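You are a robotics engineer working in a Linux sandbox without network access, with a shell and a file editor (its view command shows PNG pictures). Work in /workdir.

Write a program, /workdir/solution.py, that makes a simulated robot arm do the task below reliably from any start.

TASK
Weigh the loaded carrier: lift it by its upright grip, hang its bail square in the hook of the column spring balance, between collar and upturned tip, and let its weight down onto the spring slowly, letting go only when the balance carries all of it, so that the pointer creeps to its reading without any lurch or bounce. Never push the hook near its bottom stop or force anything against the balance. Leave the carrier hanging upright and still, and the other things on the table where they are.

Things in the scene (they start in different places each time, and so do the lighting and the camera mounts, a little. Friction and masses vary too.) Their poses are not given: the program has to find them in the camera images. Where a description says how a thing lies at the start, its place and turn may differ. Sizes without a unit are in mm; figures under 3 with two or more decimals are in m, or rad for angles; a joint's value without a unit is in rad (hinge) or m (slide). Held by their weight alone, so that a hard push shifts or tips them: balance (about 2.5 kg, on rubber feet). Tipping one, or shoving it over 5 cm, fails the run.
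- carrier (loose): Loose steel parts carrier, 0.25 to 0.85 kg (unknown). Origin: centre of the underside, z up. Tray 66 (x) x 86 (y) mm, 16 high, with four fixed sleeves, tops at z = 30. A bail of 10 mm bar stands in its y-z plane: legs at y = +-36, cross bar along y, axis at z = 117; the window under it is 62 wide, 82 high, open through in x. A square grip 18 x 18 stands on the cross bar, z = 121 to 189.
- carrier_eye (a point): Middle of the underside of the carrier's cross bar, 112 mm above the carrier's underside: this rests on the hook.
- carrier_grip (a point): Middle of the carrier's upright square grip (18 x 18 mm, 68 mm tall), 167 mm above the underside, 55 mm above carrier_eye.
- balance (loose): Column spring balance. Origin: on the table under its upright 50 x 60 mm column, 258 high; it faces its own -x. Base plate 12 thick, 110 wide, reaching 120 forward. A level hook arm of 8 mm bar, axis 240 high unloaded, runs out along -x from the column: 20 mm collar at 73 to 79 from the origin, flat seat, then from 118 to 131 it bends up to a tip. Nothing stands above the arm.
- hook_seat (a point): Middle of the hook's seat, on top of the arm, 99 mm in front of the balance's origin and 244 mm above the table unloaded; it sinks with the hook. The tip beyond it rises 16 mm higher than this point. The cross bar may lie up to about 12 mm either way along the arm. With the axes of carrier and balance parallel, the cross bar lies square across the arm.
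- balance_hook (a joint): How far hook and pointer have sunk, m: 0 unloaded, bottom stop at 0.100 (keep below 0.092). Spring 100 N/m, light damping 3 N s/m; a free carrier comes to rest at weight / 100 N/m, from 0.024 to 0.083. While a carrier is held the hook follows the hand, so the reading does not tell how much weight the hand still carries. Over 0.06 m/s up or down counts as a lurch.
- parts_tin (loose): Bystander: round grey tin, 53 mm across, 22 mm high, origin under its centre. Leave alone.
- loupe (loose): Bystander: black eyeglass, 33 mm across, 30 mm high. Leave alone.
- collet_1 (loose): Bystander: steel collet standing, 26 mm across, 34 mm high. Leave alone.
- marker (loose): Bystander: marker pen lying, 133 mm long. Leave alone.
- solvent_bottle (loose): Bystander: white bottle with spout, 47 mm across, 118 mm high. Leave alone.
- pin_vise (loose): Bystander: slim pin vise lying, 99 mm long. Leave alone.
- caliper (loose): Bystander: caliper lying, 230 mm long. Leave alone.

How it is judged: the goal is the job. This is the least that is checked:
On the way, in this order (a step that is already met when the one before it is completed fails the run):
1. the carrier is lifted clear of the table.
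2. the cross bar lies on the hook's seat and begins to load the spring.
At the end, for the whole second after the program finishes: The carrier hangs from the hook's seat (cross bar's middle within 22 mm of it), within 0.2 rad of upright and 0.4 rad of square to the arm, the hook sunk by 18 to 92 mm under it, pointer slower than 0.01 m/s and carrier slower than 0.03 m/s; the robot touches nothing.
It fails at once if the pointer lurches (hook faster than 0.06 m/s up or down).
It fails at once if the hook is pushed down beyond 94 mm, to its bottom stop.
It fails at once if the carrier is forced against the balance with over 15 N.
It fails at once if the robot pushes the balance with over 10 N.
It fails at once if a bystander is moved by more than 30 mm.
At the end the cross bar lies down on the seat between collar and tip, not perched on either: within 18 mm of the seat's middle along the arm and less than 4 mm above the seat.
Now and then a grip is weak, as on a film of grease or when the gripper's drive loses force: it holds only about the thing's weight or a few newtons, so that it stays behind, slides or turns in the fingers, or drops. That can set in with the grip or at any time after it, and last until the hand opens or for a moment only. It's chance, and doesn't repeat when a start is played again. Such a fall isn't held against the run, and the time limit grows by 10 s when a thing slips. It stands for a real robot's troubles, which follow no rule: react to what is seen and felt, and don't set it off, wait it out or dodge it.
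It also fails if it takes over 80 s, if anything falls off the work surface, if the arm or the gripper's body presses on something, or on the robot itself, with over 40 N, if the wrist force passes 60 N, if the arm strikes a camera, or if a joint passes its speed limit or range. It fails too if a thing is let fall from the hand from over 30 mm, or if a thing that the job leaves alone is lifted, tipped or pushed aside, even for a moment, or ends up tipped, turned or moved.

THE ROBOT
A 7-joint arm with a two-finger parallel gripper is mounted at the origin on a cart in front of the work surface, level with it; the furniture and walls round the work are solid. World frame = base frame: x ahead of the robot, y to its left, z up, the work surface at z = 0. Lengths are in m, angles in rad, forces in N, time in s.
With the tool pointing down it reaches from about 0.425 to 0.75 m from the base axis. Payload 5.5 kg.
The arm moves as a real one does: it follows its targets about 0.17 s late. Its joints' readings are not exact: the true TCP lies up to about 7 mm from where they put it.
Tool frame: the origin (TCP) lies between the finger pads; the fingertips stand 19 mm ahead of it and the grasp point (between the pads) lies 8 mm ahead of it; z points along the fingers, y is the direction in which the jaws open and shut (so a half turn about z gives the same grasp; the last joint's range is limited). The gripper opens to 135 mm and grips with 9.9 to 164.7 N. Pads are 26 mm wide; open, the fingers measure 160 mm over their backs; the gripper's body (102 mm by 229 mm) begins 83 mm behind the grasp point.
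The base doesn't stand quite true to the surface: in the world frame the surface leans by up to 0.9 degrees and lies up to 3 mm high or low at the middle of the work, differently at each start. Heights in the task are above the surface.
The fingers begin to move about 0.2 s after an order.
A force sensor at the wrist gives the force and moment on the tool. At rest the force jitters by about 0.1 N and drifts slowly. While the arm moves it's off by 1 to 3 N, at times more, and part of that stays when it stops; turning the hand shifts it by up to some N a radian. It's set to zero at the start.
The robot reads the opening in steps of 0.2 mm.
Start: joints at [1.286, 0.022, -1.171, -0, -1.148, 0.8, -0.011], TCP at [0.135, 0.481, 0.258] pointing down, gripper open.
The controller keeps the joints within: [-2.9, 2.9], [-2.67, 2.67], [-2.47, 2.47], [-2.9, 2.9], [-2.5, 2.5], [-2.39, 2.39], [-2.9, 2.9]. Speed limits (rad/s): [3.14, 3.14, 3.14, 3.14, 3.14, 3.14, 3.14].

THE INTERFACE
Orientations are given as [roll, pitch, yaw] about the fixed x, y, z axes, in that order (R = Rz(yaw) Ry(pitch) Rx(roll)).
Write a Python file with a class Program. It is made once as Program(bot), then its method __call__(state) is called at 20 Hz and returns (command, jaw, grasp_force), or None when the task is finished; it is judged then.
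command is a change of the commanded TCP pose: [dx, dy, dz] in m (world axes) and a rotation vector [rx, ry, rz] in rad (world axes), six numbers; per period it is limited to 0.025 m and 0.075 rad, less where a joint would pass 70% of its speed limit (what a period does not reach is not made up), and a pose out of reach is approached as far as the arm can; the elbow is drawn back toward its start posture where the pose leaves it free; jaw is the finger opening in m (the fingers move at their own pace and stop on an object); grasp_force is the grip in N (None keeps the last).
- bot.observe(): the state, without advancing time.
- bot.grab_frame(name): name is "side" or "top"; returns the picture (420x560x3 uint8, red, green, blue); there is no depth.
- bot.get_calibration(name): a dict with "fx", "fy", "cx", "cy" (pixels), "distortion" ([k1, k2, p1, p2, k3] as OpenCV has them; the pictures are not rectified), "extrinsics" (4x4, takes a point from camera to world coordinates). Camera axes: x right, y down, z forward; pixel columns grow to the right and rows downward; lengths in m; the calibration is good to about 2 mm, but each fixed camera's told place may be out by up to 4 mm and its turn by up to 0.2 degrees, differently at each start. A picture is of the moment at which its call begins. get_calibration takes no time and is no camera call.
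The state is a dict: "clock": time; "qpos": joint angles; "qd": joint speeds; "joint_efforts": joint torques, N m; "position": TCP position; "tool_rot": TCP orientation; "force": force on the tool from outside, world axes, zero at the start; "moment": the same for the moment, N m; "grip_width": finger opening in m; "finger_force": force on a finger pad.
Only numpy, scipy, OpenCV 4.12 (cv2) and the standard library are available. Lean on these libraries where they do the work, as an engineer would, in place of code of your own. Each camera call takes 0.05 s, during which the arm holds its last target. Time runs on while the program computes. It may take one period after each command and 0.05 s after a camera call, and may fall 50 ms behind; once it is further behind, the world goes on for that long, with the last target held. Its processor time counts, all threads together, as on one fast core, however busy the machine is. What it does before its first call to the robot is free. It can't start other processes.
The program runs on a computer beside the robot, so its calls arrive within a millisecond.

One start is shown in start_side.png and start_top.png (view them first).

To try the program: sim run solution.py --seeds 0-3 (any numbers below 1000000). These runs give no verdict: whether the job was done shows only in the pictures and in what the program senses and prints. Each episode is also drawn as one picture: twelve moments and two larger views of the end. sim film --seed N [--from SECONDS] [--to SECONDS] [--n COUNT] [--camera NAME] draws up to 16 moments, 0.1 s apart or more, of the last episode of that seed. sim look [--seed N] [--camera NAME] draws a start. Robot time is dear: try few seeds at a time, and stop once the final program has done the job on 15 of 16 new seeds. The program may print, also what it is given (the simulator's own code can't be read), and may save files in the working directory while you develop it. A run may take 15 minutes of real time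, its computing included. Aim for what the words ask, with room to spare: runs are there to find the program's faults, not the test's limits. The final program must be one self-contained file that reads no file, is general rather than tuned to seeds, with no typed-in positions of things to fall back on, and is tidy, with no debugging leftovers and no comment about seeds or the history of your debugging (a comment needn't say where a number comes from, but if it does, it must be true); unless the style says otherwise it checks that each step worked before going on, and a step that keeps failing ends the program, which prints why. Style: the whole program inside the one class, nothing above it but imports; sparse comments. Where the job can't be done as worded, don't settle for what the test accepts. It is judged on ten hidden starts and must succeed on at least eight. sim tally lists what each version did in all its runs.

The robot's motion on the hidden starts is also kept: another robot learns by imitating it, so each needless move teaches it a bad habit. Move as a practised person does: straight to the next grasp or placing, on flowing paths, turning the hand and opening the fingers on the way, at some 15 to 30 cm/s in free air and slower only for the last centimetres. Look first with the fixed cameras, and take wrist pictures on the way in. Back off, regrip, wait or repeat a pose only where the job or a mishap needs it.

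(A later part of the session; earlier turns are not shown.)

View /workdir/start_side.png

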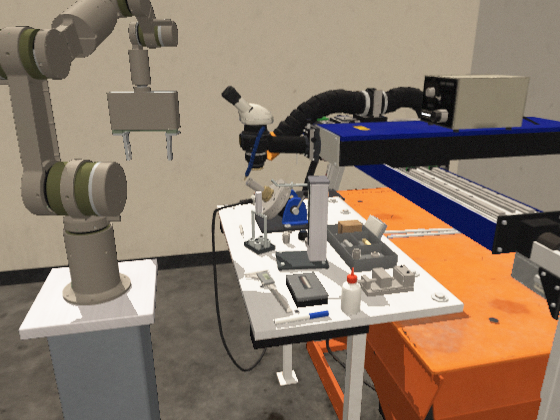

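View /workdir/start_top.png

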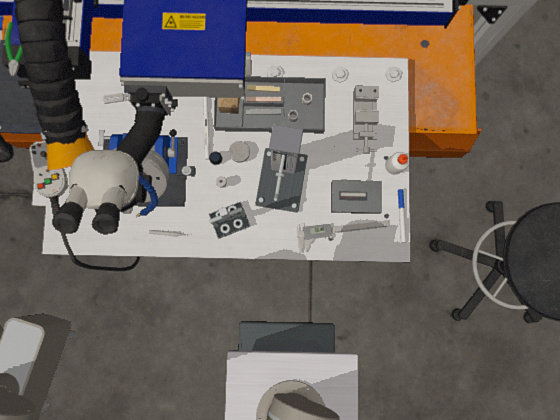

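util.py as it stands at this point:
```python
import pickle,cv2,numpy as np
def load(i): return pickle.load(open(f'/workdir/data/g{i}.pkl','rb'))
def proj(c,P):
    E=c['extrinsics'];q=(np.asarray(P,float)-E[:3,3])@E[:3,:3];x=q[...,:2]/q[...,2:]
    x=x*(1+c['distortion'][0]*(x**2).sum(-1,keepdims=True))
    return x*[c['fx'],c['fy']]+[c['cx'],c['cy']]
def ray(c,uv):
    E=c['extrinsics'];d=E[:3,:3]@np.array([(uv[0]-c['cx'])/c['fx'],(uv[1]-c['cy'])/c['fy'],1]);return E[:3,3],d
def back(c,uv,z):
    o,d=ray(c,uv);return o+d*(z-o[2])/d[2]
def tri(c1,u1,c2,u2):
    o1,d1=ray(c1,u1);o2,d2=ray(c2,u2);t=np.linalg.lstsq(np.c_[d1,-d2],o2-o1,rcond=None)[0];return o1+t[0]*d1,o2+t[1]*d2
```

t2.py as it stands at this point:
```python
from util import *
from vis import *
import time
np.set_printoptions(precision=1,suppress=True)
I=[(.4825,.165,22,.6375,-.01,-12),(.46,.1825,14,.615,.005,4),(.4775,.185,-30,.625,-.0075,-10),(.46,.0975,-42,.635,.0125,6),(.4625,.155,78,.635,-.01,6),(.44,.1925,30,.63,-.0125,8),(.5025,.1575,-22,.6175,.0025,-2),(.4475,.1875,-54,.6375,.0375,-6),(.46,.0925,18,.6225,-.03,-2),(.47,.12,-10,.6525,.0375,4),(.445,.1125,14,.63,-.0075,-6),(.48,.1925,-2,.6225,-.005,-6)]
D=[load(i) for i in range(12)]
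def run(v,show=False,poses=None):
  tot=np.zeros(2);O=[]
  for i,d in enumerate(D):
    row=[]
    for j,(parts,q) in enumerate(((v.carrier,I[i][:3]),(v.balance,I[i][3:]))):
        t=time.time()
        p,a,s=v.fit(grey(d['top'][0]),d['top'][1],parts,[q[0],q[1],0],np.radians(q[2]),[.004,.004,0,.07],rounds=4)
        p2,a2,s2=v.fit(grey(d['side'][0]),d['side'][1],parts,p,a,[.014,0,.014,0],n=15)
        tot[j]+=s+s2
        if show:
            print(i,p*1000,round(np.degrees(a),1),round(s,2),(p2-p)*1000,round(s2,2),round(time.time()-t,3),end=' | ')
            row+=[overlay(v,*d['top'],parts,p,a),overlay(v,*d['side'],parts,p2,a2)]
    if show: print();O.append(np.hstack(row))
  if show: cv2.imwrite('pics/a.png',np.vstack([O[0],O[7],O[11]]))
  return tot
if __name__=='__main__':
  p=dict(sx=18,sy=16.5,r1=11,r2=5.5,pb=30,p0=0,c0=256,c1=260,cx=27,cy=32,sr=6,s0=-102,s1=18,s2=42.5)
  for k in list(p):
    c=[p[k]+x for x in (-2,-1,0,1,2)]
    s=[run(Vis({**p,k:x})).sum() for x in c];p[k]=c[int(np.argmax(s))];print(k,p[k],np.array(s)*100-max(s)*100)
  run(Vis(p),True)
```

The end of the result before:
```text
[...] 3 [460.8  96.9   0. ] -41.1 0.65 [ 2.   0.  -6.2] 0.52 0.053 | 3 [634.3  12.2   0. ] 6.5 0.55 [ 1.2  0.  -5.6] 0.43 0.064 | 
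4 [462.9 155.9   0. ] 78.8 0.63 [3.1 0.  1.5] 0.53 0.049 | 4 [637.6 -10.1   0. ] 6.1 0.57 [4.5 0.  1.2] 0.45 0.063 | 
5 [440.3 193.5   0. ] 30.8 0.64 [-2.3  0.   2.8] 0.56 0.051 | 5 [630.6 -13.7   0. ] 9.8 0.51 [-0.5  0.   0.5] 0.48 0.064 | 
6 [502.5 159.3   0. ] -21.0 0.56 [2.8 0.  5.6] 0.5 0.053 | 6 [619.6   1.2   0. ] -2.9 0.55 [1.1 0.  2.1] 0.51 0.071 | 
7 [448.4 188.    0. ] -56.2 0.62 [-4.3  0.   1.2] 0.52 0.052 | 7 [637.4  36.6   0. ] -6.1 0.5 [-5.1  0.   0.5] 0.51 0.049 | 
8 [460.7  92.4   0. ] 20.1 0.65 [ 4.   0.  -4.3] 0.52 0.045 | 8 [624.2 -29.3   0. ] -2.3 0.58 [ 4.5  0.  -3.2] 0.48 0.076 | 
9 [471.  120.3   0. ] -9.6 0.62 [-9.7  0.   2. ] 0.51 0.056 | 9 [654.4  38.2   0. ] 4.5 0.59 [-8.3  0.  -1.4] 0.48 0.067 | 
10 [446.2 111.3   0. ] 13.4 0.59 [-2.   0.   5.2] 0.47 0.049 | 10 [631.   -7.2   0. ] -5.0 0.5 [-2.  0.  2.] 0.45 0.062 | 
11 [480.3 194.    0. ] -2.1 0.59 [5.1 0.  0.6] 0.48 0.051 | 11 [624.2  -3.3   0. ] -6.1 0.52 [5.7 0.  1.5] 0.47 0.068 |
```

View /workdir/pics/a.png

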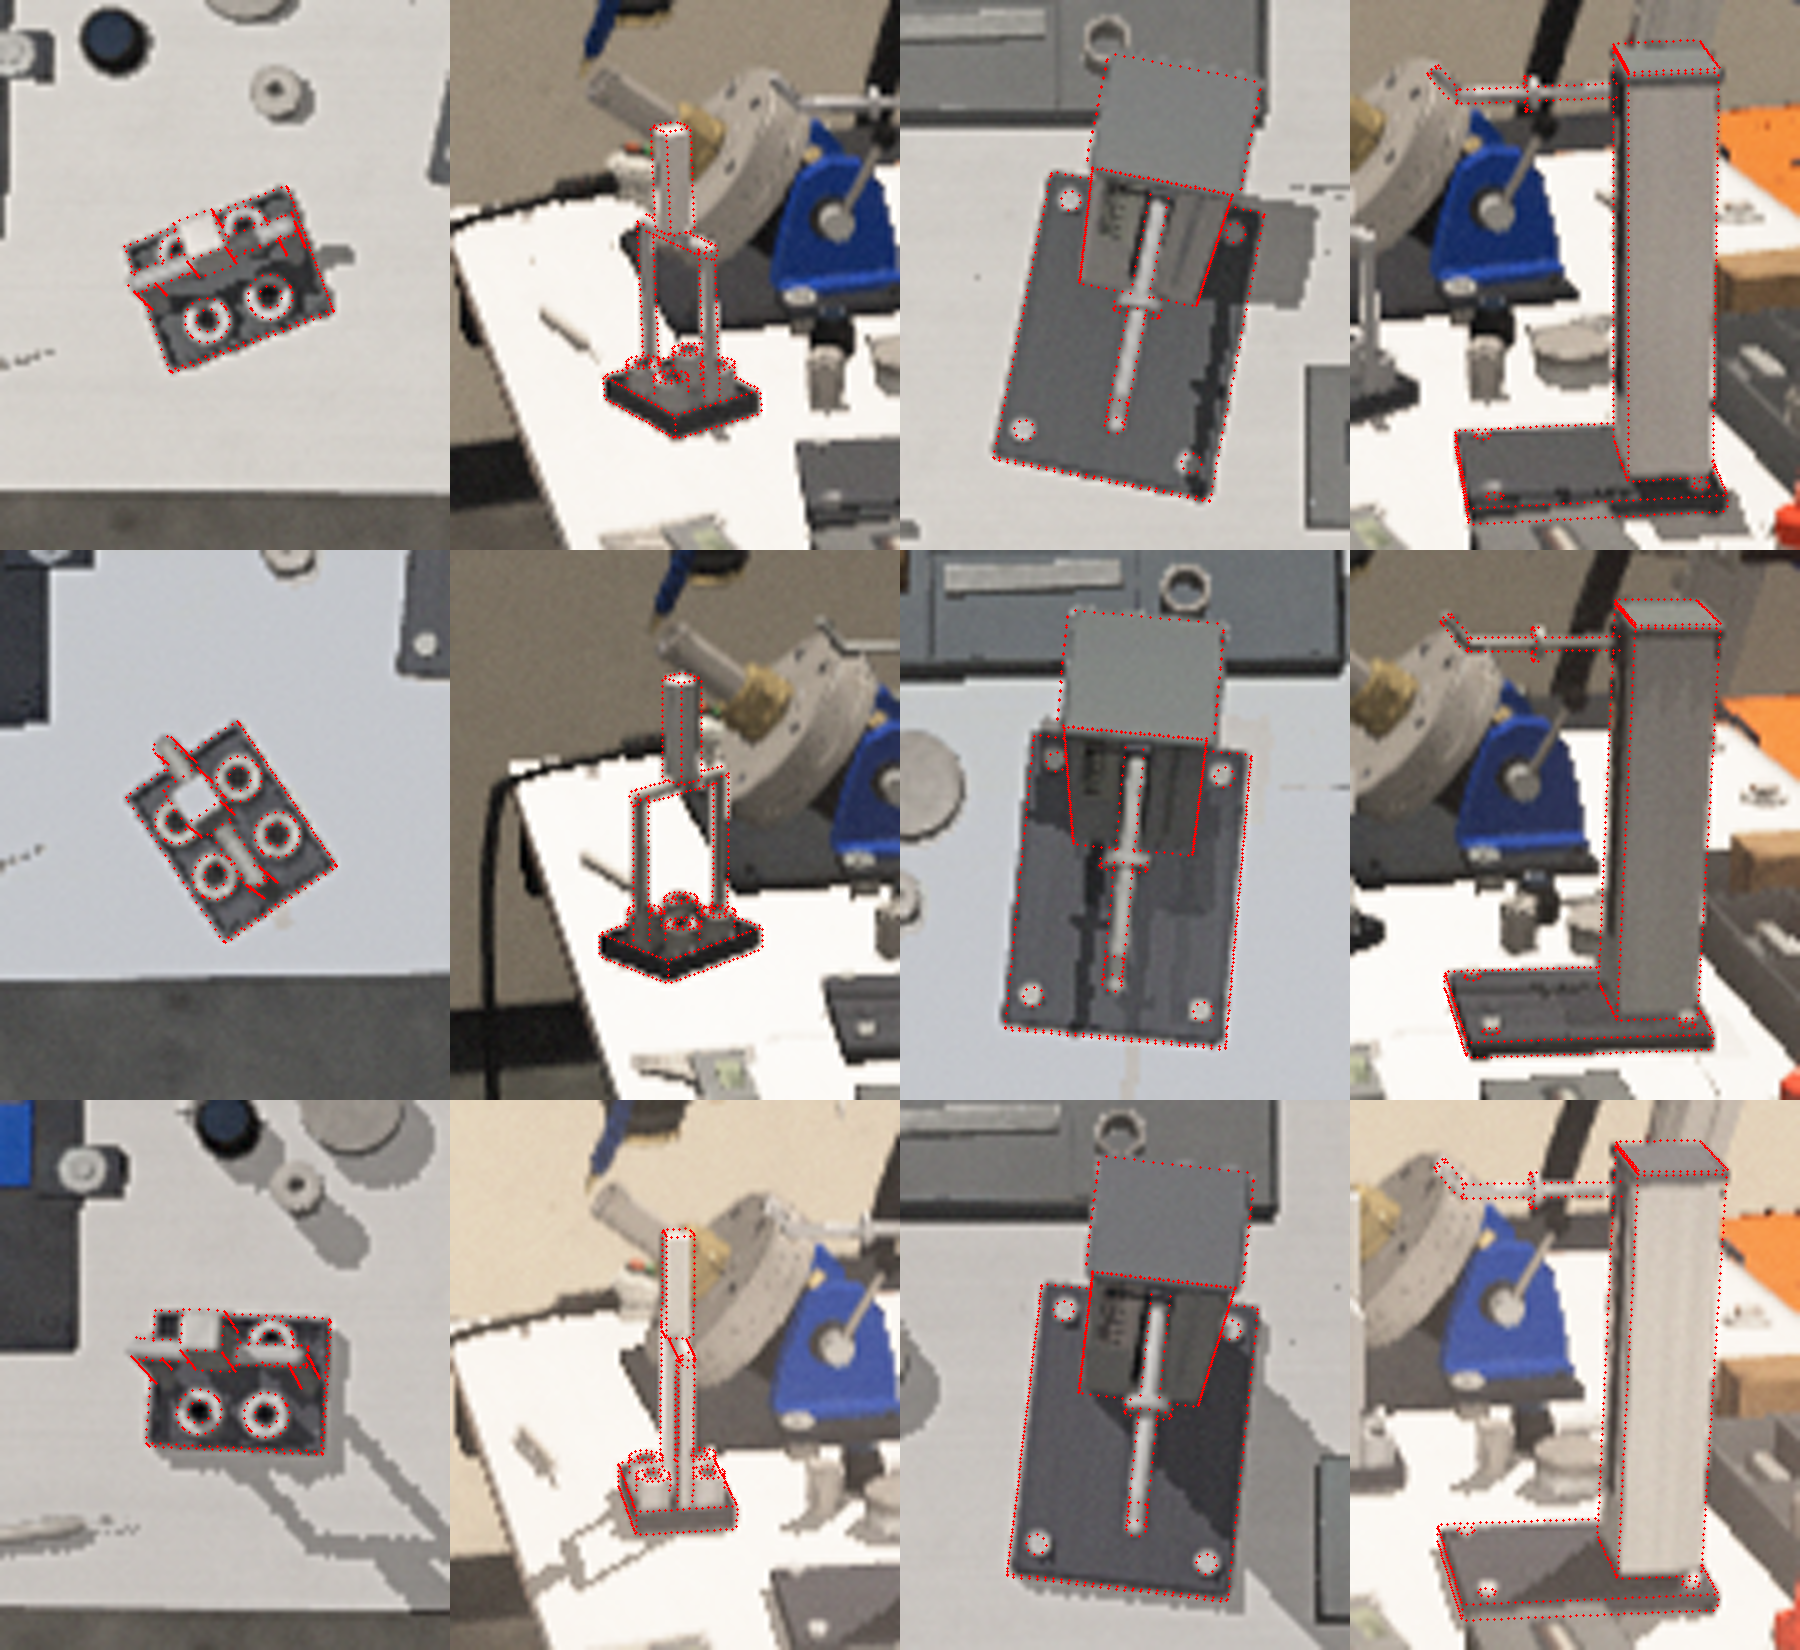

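```bash
cd /workdir; sed -i "s/g=p.get/g={**dict(pb=30,p0=2,c0=256,c1=259,cx=26,cy=33,sr=5,s0=-103,s1=17),**p}.get/" vis.py; cp vis.py exp.py; cat >> exp.py <<'E'
import pickle
from scipy.interpolate import CubicSpline
def tmpl(kind,yaw):
    n=56 if kind=='b' else 26
    gx,gy=np.meshgrid(*[np.arange(-n,n+1)*2.5]*2,indexing='ij')
    c,s=np.cos(yaw),np.sin(yaw);x=c*gx+s*gy;y=-s*gx+c*gy
    if kind=='c': d=np.maximum(abs(x)-33,abs(y)-43)
    else: d=np.maximum(abs(x+45)-75,abs(y)-55)
    t=np.clip(d/2,-1,1)*(abs(d)<6)
    if kind=='b': t*= (x<10)
    return (t/np.abs(t).sum()).astype(np.float32)
def wrap(a,p): return (a+p/2)%p-p/2
class Program(Vis):
    def __init__(s,bot):
        Vis.__init__(s);s.bot=bot;s.log=[];s.pics=[];s.tag='';s.gen=s.run();s.jaw=.135;s.f=40
        s.cal={n:bot.get_calibration(n) for n in('top','side')}
    def __call__(s,st):
        s.st=st;s.log.append(dict(st,tag=s.tag,jaw=s.jaw,f=s.f,cmd=getattr(s,'cmd',np.zeros(4)).copy()))
        c=next(s.gen,None)
        if c is None:
            pickle.dump(dict(log=s.log,pics=s.pics,cal=s.cal,P=s.P),open('/workdir/data/e_%.5f.pkl'%s.cal['top']['extrinsics'][0,3],'wb'));return None
        return c,s.jaw,s.f
    def snap(s):
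        for n in('top','side'):
            st=s.bot.observe();s.pics.append((s.tag,n,st,s.bot.grab_frame(n)))
    def step(s,p):
        d=p-s.cmd;s.cmd=np.array(p);return [*d[:3],0,0,d[3]]
    def wait(s,t,tag=None):
        if tag: s.tag=tag
        for _ in range(round(t*20)): yield np.zeros(6)
    def move(s,pts,T,tag):
        s.tag=tag;P=np.array([s.cmd,*pts]);from scipy.special import comb
        n=round(T*20);k=np.arange(len(P))
        for i in range(1,n+1):
            u=i/n;u=u*u*(3-2*u)
            yield s.step((comb(len(P)-1,k)*u**k*(1-u)**(len(P)-1-k))@P)
    def run(s):
        s.snap();g=grey(s.pics[0][3]);gs=grey(s.pics[1][3])
        r=s.rectify(g,s.cal['top'],.014); r=np.clip(r/np.percentile(r,80),.4,1).astype(np.float32);s.P={}
        for k,parts,yaws in(('c',s.carrier,np.arange(-90,90,6)),('b',s.balance,np.arange(-20,21,4))):
            S=np.array([cv2.filter2D(r,-1,tmpl(k,np.radians(a))) for a in yaws])
            a,ix,iy=np.unravel_index(S.argmax(),S.shape)
            p,a,_=s.fit(g,s.cal['top'],parts,[s.XS[ix],s.YS[iy],0],np.radians(yaws[a]),[.004,.004,0,.07],rounds=4)
            p2,_,_=s.fit(gs,s.cal['side'],parts,p,a,[.014,0,.014,0],n=15)
            s.P[k]=p,p2,a
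        print(s.P)
        s.cmd=np.r_[s.st['position'],s.st['tool_rot'][2]]
        p,p2,cy=s.P['c'];c=(p+p2)/2;c[2]=0
        p,p2,by=s.P['b'];b=(p+p2)/2;b[2]=0
        gy=-np.pi/2+wrap(cy,np.pi/2);hy=gy+wrap(by-cy,np.pi)
        G=np.r_[c[:2],.165,gy];up=np.array([0,0,1,0]);ax=np.array([np.cos(by),np.sin(by),0,0])
        s.jaw=.06
        yield from s.wait(1,'start')
        yield from s.move([[.3,.15,.27,gy],G+.08*up],2.5,'approach')
        yield from s.wait(1,'hover');s.snap()
        yield from s.move([G],1.2,'down')
        yield from s.wait(1,'atgrip');s.snap()
        s.jaw=0
        yield from s.wait(1.5,'close');s.snap()
        yield from s.move([G+.015*up],.6,'lift')
        yield from s.wait(1,'lifted')
        yield from s.move([G+.008*up],.6,'lower')
        yield from s.wait(1,'lowered')
        S=np.r_[b[:2],.244+.053,hy]-.099*ax
        pre=S-.065*ax+.035*up
        yield from s.move([G+.15*up,pre-.02*ax,pre],2.5,'carry')
        yield from s.wait(1,'pre');s.snap()
        yield from s.move([S+.035*up,S+.035*up,S+.014*up],1.5,'insert')
        yield from s.wait(1.5,'above');s.snap()
        W=-s.st['force'][2];print('W',W)
        s.tag='sink'
        while s.st['force'][2]<-W*.5: yield s.step(s.cmd-.001*up)
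        yield from s.wait(1.5,'half');s.snap()
        s.tag='sink2';n=round(-s.st['force'][2]*10/.5)
        for i in range(n): yield s.step(s.cmd-.0005*up)
        yield from s.wait(1.5,'full');s.snap()
        s.f=10
        yield from s.wait(1,'soft')
        s.tag='ease';w=s.st['grip_width']
        for j in np.arange(w-.002,w+.002,.00005):
            s.jaw=j;yield np.zeros(6)
        yield from s.wait(1,'free');s.snap()
        s.jaw=.05
        yield from s.wait(1,'open')
        yield from s.move([s.cmd+.07*up],1,'up')
        yield from s.wait(1,'end');s.snap()
E
sim run exp.py --seeds 0; mv data/e_*.pkl data/e0.pkl; ls pics; python3 -c "import matplotlib"
```

```text
seed 0: ran (36.48 s, 1.33 s of it while the program computed)
  peaks (forces smoothed over 0.04 s; joint_speed as a share of its limit): {'wrist_N': 5.54, 'joint_speed': 0.4}
  printed:
    {'c': (array([0.483748  , 0.16540533, 0.        ]), array([0.479268  , 0.16540533, 0.0032    ]), np.float64(0.36455926535897926)), 'b': (array([ 0.63995333, -0.01129067,  0.        ]), array([ 0.63627333, -0.01129067,  0.00248   ]), np.float64(-0.19693284357265292))}
    W 3.180307958040007
seed 0 drawn, picture: /workdir/pics/film_13_0.png
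1 run
a.png
b.png
film_13_0.png
look_1.png
look_2.png
look_3.png
look_4.png
look_5.png
look_6.png
look_7.png
look_8.png
mS0.png
mS1.png
mT0.png
mT1.png
Traceback (most recent call last):
  File "<string>", line 1, in <module>
    import matplotlib
ModuleNotFoundError: No module named 'matplotlib'
```

View /workdir/pics/film_13_0.png

```bash
cd /workdir; cat > pl.py <<'E'
import pickle,sys,numpy as np,cv2
def plot(L,out,t0=0,t1=999):
    L=[l for l in L if t0<=l['clock']<=t1]
    t=np.array([l['clock'] for l in L]);A=lambda k:np.array([l[k] for l in L]).reshape(len(L),-1)
    rows=[('force',A('force'),330),('moment',A('moment'),200),('z',A('position')[:,2:],130),('err',(A('position')-A('cmd')[:,:3]).clip(-.004,.004)*1000,130),('ff',A('finger_force'),130),('w',A('grip_width').clip(0,.024)*1000,130),('eff',(A('joint_efforts')-np.median(A('joint_efforts'),0))[:,[1,2,4]].clip(-8,8),250)]
    W=1900;ims=[];X=lambda x:(60+(x-t[0])/(t[-1]-t[0])*(W-70))
    for n,y,H in rows:
        im=np.full((H,W,3),255,np.uint8);lo,hi=y.min(),y.max()+1e-6;Y=lambda v:H-8-(v-lo)/(hi-lo)*(H-16)
        st=10**np.floor(np.log10((hi-lo)/2.5))
        if (hi-lo)/st>H/14: st*=5
        for v in np.arange(np.ceil(lo/st)*st,hi,st):
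            cv2.line(im,(60,int(Y(v))),(W,int(Y(v))),(220,)*3);cv2.putText(im,'%.3g'%round(v,6),(0,int(Y(v))+4),0,.4,(0,0,0))
        k=0
        for i in range(1,len(L)):
            if L[i]['tag']!=L[i-1]['tag']:
                cv2.line(im,(int(X(t[i])),0),(int(X(t[i])),H),(170,)*3);k+=1
                if n=='z':cv2.putText(im,'%s %.1f'%(L[i]['tag'],t[i]),(int(X(t[i])),14+k%4*14),0,.4,(0,0,0))
        for j in range(y.shape[1]): cv2.polylines(im,[np.c_[X(t),Y(y[:,j])].astype(np.int32)],False,[(0,0,220),(0,160,0),(220,0,0)][j],1,cv2.LINE_AA)
        cv2.putText(im,n,(64,14),0,.5,(0,0,0));im[-1]=0;ims.append(im)
    cv2.imwrite(out,np.vstack(ims))
if __name__=='__main__':
    d=pickle.load(open(sys.argv[1],'rb'));plot(d['log'],'pics/p.png',*map(float,sys.argv[2:]))
E
python3 pl.py data/e0.pkl; python3 -c "
import pickle,cv2,numpy as np
d=pickle.load(open('data/e0.pkl','rb'))
P=d['pics'];print([p[0] for p in P])
T=[cv2.resize(p[3][110:330,170:390,::-1],None,fx=2.2,fy=2.2,interpolation=cv2.INTER_CUBIC) for p in P if p[1]=='top'][1:]
S=[cv2.resize(p[3][70:290,150:370,::-1],None,fx=2.2,fy=2.2,interpolation=cv2.INTER_CUBIC) for p in P if p[1]=='side'][1:]
i=[0,2,3,4];j=[5,6,7,8]
cv2.imwrite('pics/a.png',np.vstack([np.hstack([A[k] for k in I]) for I in(i,j) for A in(T,S)]))
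"
```

View /workdir/pics/p.png

View /workdir/pics/a.png

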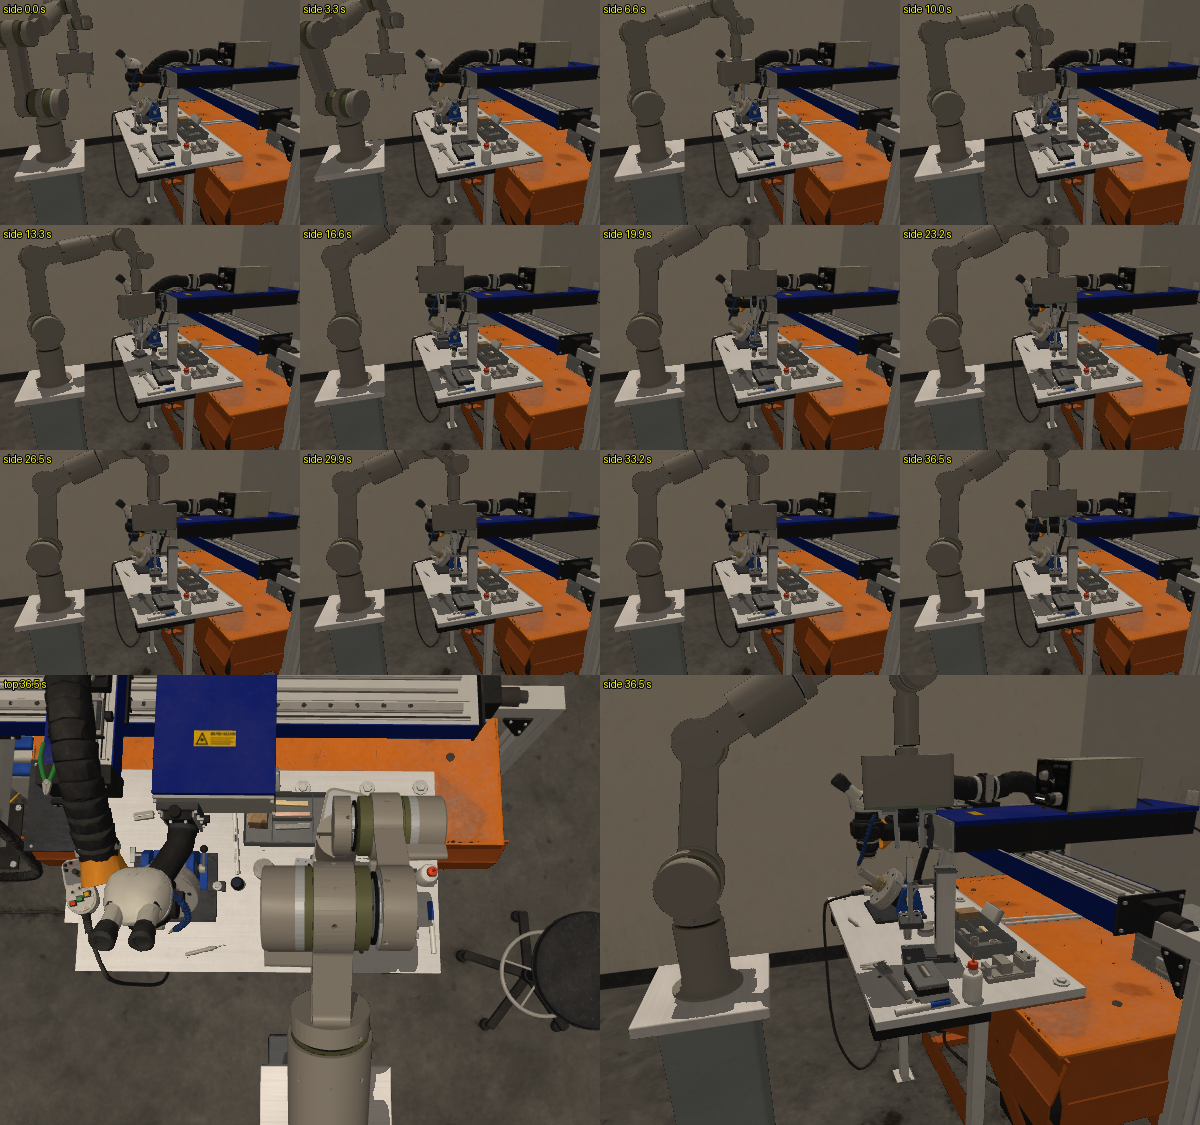

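```text
['', '', 'hover', 'hover', 'atgrip', 'atgrip', 'close', 'close', 'pre', 'pre', 'above', 'above', 'half', 'half', 'full', 'full', 'free', 'free', 'end', 'end']
```

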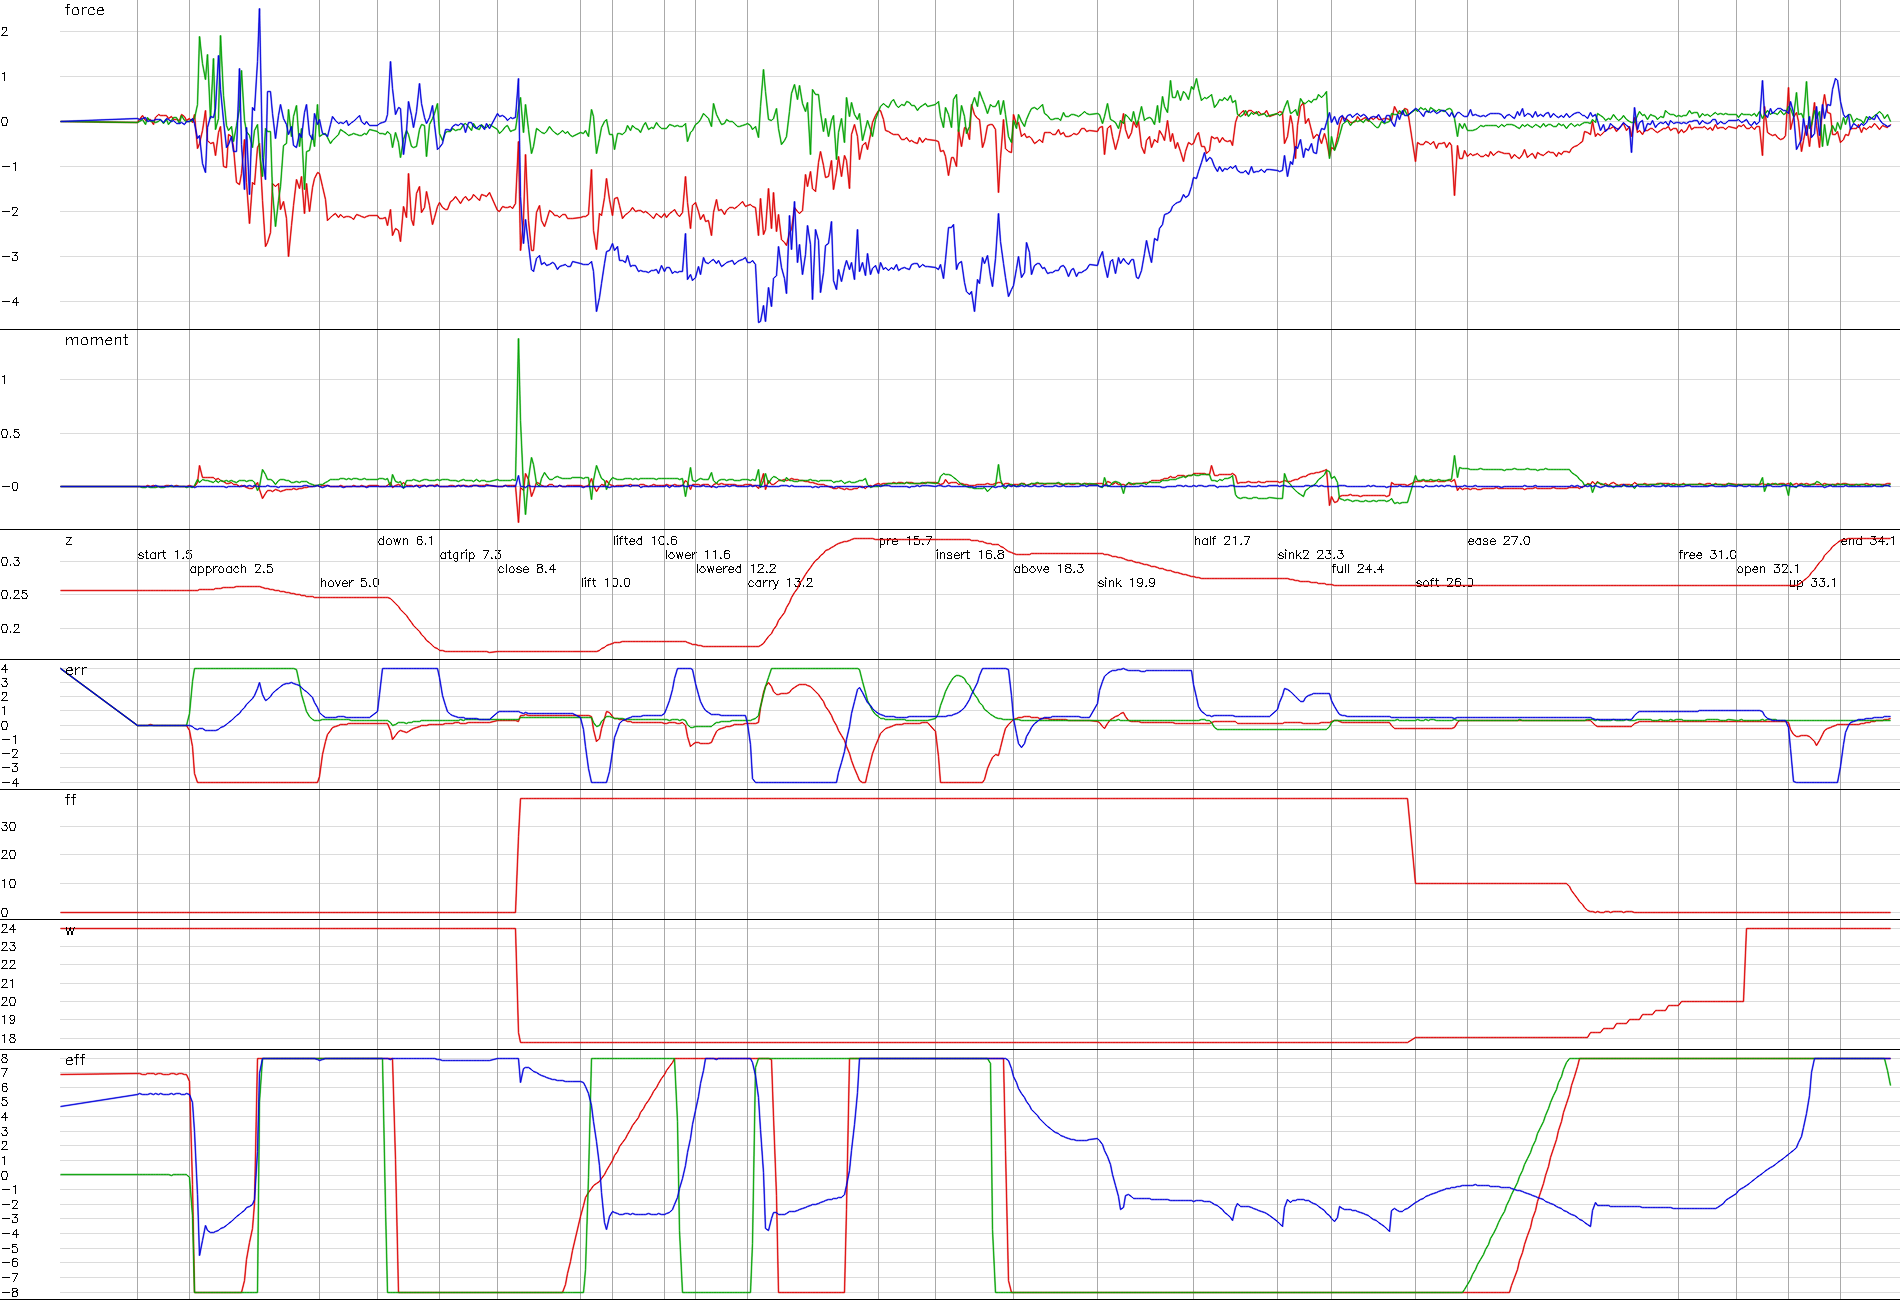

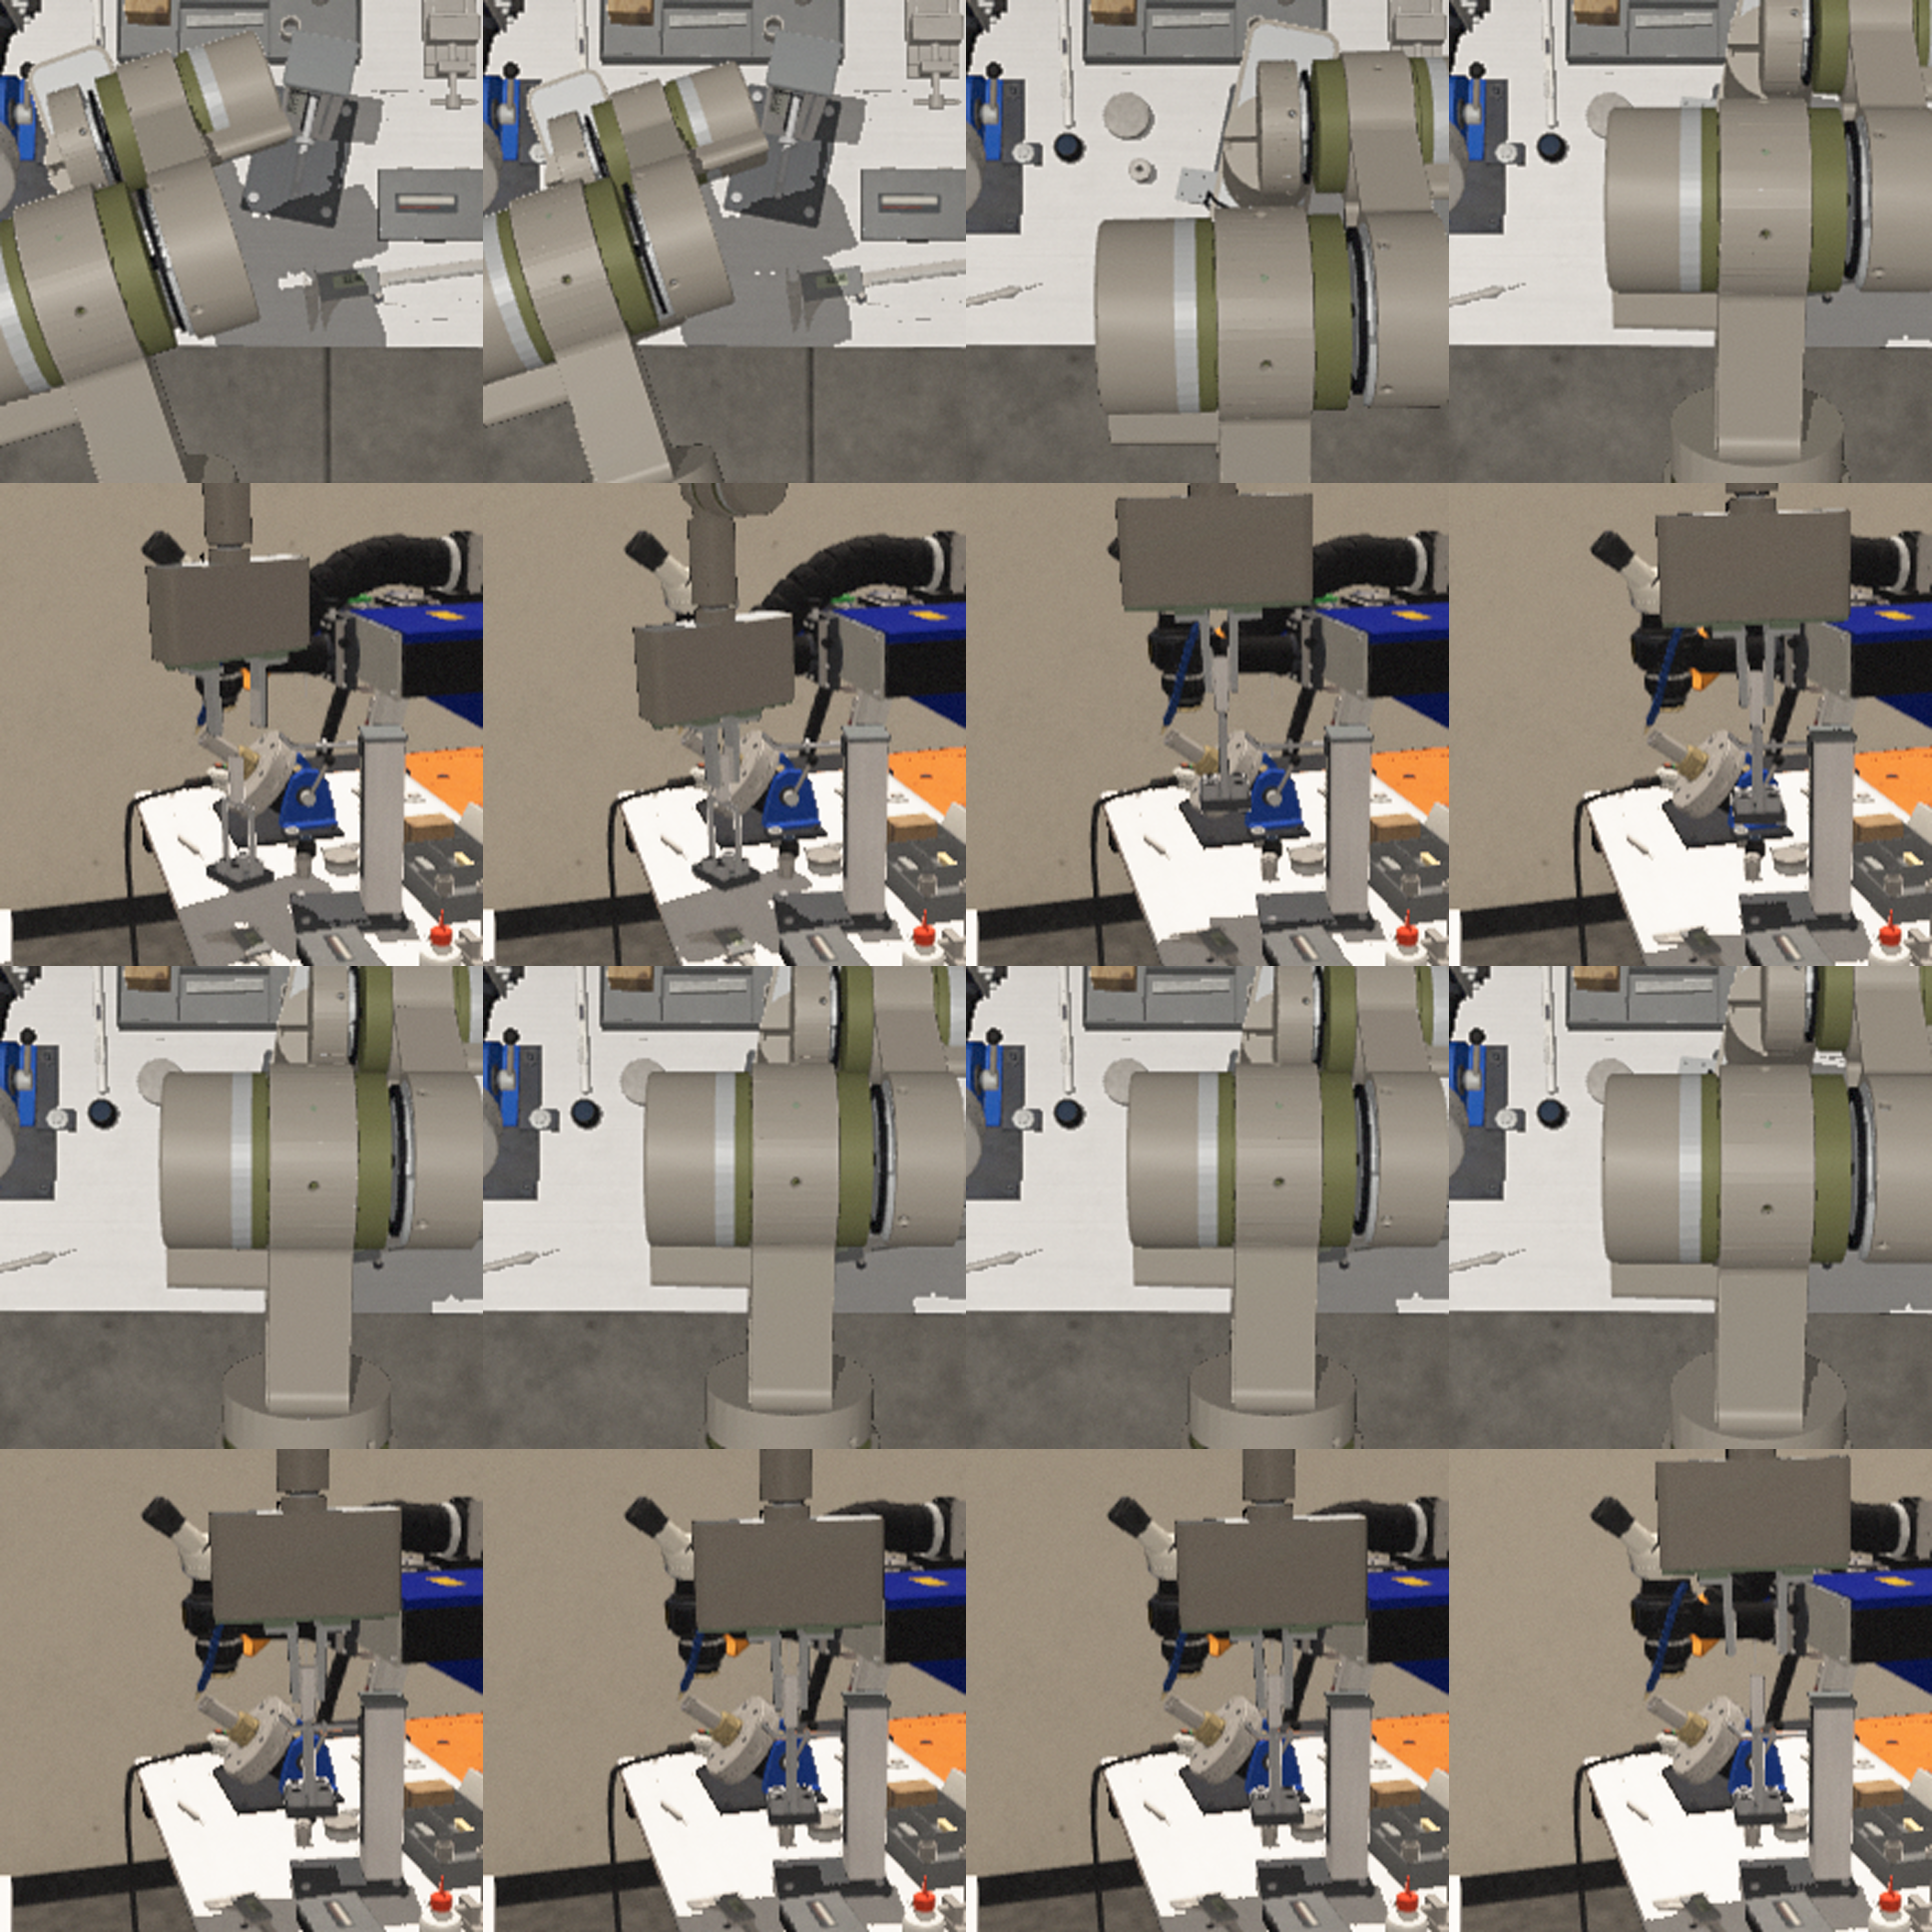

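```bash
cd /workdir; python3 -c "
from util import *
T=[cv2.resize(load(i)['top'][0][280:420,0:120,::-1],None,fx=2.6,fy=2.6,interpolation=cv2.INTER_CUBIC) for i in range(12)]
d=pickle.load(open('data/e0.pkl','rb'));P=d['pics']
S=[cv2.resize(P[i][3][y:y+130,x:x+120,::-1],(624,676),interpolation=cv2.INTER_CUBIC) for i,x,y in((1,85,60),(3,195,90),(19,255,60))]
cv2.imwrite('pics/a.png',np.vstack([np.hstack(T[:6]),np.hstack(T[6:]),np.hstack(S)]))
np.set_printoptions(precision=2,suppress=True,linewidth=150)
for l in d['log']:
  if 8.5<l['clock']<9.3 or 28.6<l['clock']<29.6: print(round(l['clock'],2),l['jaw']*1000,l['grip_width']*1000,round(l['finger_force'],2),l['force'],l['moment'],l['position']*1000)
"
```

View /workdir/pics/a.png

```text
8.53 0 60.021 0.0 [-1.92 -0.12  0.09] [0.01 0.06 0.  ] [481.81 165.81 165.96]
8.58 0 55.575 0.0 [-1.91 -0.09  0.03] [0.01 0.06 0.  ] [481.81 165.81 165.96]
8.63 0 47.42399999999999 0.0 [-1.89 -0.22  0.1 ] [0.01 0.06 0.  ] [481.81 165.81 165.96]
8.68 0 38.038 0.0 [-1.94 -0.2   0.06] [ 0.01  0.06 -0.  ] [481.81 165.81 165.96]
8.73 0 28.157999999999998 0.0 [-1.84 -0.19  0.09] [0.   0.06 0.  ] [481.82 165.81 165.96]
8.78 0 18.278 26.49 [-0.44  0.28  0.94] [-0.34  1.39  0.1 ] [481.75 165.79 165.97]
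8.83 0 17.784 39.95 [-2.87  0.52 -1.67] [-0.01  0.62 -0.  ] [482.21 165.96 165.91]
8.88 0 17.784 39.88 [-2.21 -0.24 -2.72] [-0.04 -0.01 -0.  ] [482.19 165.94 165.83]
8.93 0 17.784 39.86 [-0.75  0.38 -2.19] [ 0.12 -0.26 -0.01] [482.26 165.96 165.85]
8.98 0 17.784 39.87 [-2.21 -0.19 -2.74] [0.06 0.08 0.  ] [482.2  165.94 165.82]
9.03 0 17.784 39.88 [-2.87 -0.72 -3.29] [-0.09  0.27 -0.  ] [482.16 165.93 165.8 ]
9.08 0 17.784 39.88 [-2.88 -0.57 -3.34] [-0.05  0.2  -0.  ] [482.17 165.93 165.8 ]
9.13 0 17.784 39.87 [-2.02 -0.17 -3.06] [ 0.04  0.03 -0.  ] [482.2  165.94 165.81]
9.18 0 17.784 39.87 [-1.88 -0.19 -2.99] [ 0.03 -0.01 -0.01] [482.2  165.94 165.81]
9.23 0 17.784 39.87 [-2.2  -0.25 -3.19] [ 0.01  0.08 -0.  ] [482.19 165.94 165.81]
9.28 0 17.784 39.87 [-2.35 -0.27 -3.14] [-0.    0.13  0.  ] [482.18 165.93 165.8 ]
28.63 17.681000000000044 18.031 9.96 [-0.69 -0.12  0.18] [-0.01  0.16 -0.  ] [541.35   8.43 264.  ]
28.68 17.731000000000044 18.031 9.96 [-0.77 -0.11  0.11] [-0.02  0.16  0.  ] [541.35   8.43 264.  ]
28.73 17.78100000000005 18.031 9.96 [-0.7  -0.06  0.09] [-0.02  0.16  0.  ] [541.35   8.43 264.  ]
28.78 17.83100000000005 18.031 9.96 [-0.73 -0.09  0.13] [-0.02  0.16 -0.  ] [541.35   8.43 264.  ]
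28.83 17.88100000000005 18.031 9.96 [-0.67 -0.07  0.09] [-0.02  0.16 -0.  ] [541.35   8.43 264.  ]
28.88 17.93100000000005 18.031 9.96 [-0.68 -0.16  0.17] [-0.02  0.16 -0.  ] [541.35   8.43 263.99]
28.93 17.98100000000005 18.031 9.1 [-0.69 -0.08  0.09] [-0.01  0.16 -0.  ] [541.35   8.43 264.  ]
28.98 18.031000000000056 18.031 7.65 [-0.61 -0.05  0.13] [-0.01  0.13  0.  ] [541.35   8.43 264.  ]
29.03 18.081000000000056 18.031 6.25 [-0.57 -0.11  0.17] [-0.01  0.11 -0.  ] [541.36   8.43 264.  ]
29.08 18.131000000000057 18.031 4.9 [-0.53 -0.07  0.21] [-0.02  0.09  0.  ] [541.36   8.43 264.  ]
29.13 18.181000000000058 18.031 3.64 [-0.49 -0.1   0.2 ] [-0.02  0.07  0.  ] [541.36   8.43 264.  ]
29.18 18.23100000000006 18.031 2.48 [-0.44 -0.04  0.12] [-0.    0.04 -0.01] [541.36   8.43 264.  ]
29.23 18.281000000000063 18.031 1.44 [-0.22 -0.03  0.12] [0.   0.01 0.  ] [541.37   8.43 264.  ]
29.28 18.331000000000063 18.031 0.44 [-0.24 -0.02  0.06] [ 0.03  0.01 -0.  ] [541.37   8.43 264.  ]
29.33 18.381000000000064 18.278 0.0 [-0.29 -0.05  0.2 ] [0.01 0.01 0.  ] [541.37   8.43 264.  ]
29.38 18.431000000000065 18.278 0.15 [-0.    0.04  0.1 ] [ 0.04 -0.06 -0.  ] [541.24   8.44 263.97]
29.43 18.481000000000066 18.278 0.0 [-0.33 -0.02  0.15] [0.02 0.02 0.01] [540.99   8.43 263.92]
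29.48 18.53100000000007 18.278 0.07 [-0.28  0.19  0.02] [0.05 0.04 0.  ] [540.92   8.43 263.9 ]
29.53 18.58100000000007 18.278 0.0 [-0.32  0.13 -0.2 ] [ 0.02  0.02 -0.01] [540.92   8.43 263.91]
29.58 18.63100000000007 18.525 0.0 [-0.25  0.09 -0.07] [0.02 0.01 0.  ] [540.92   8.43 263.9 ]
```

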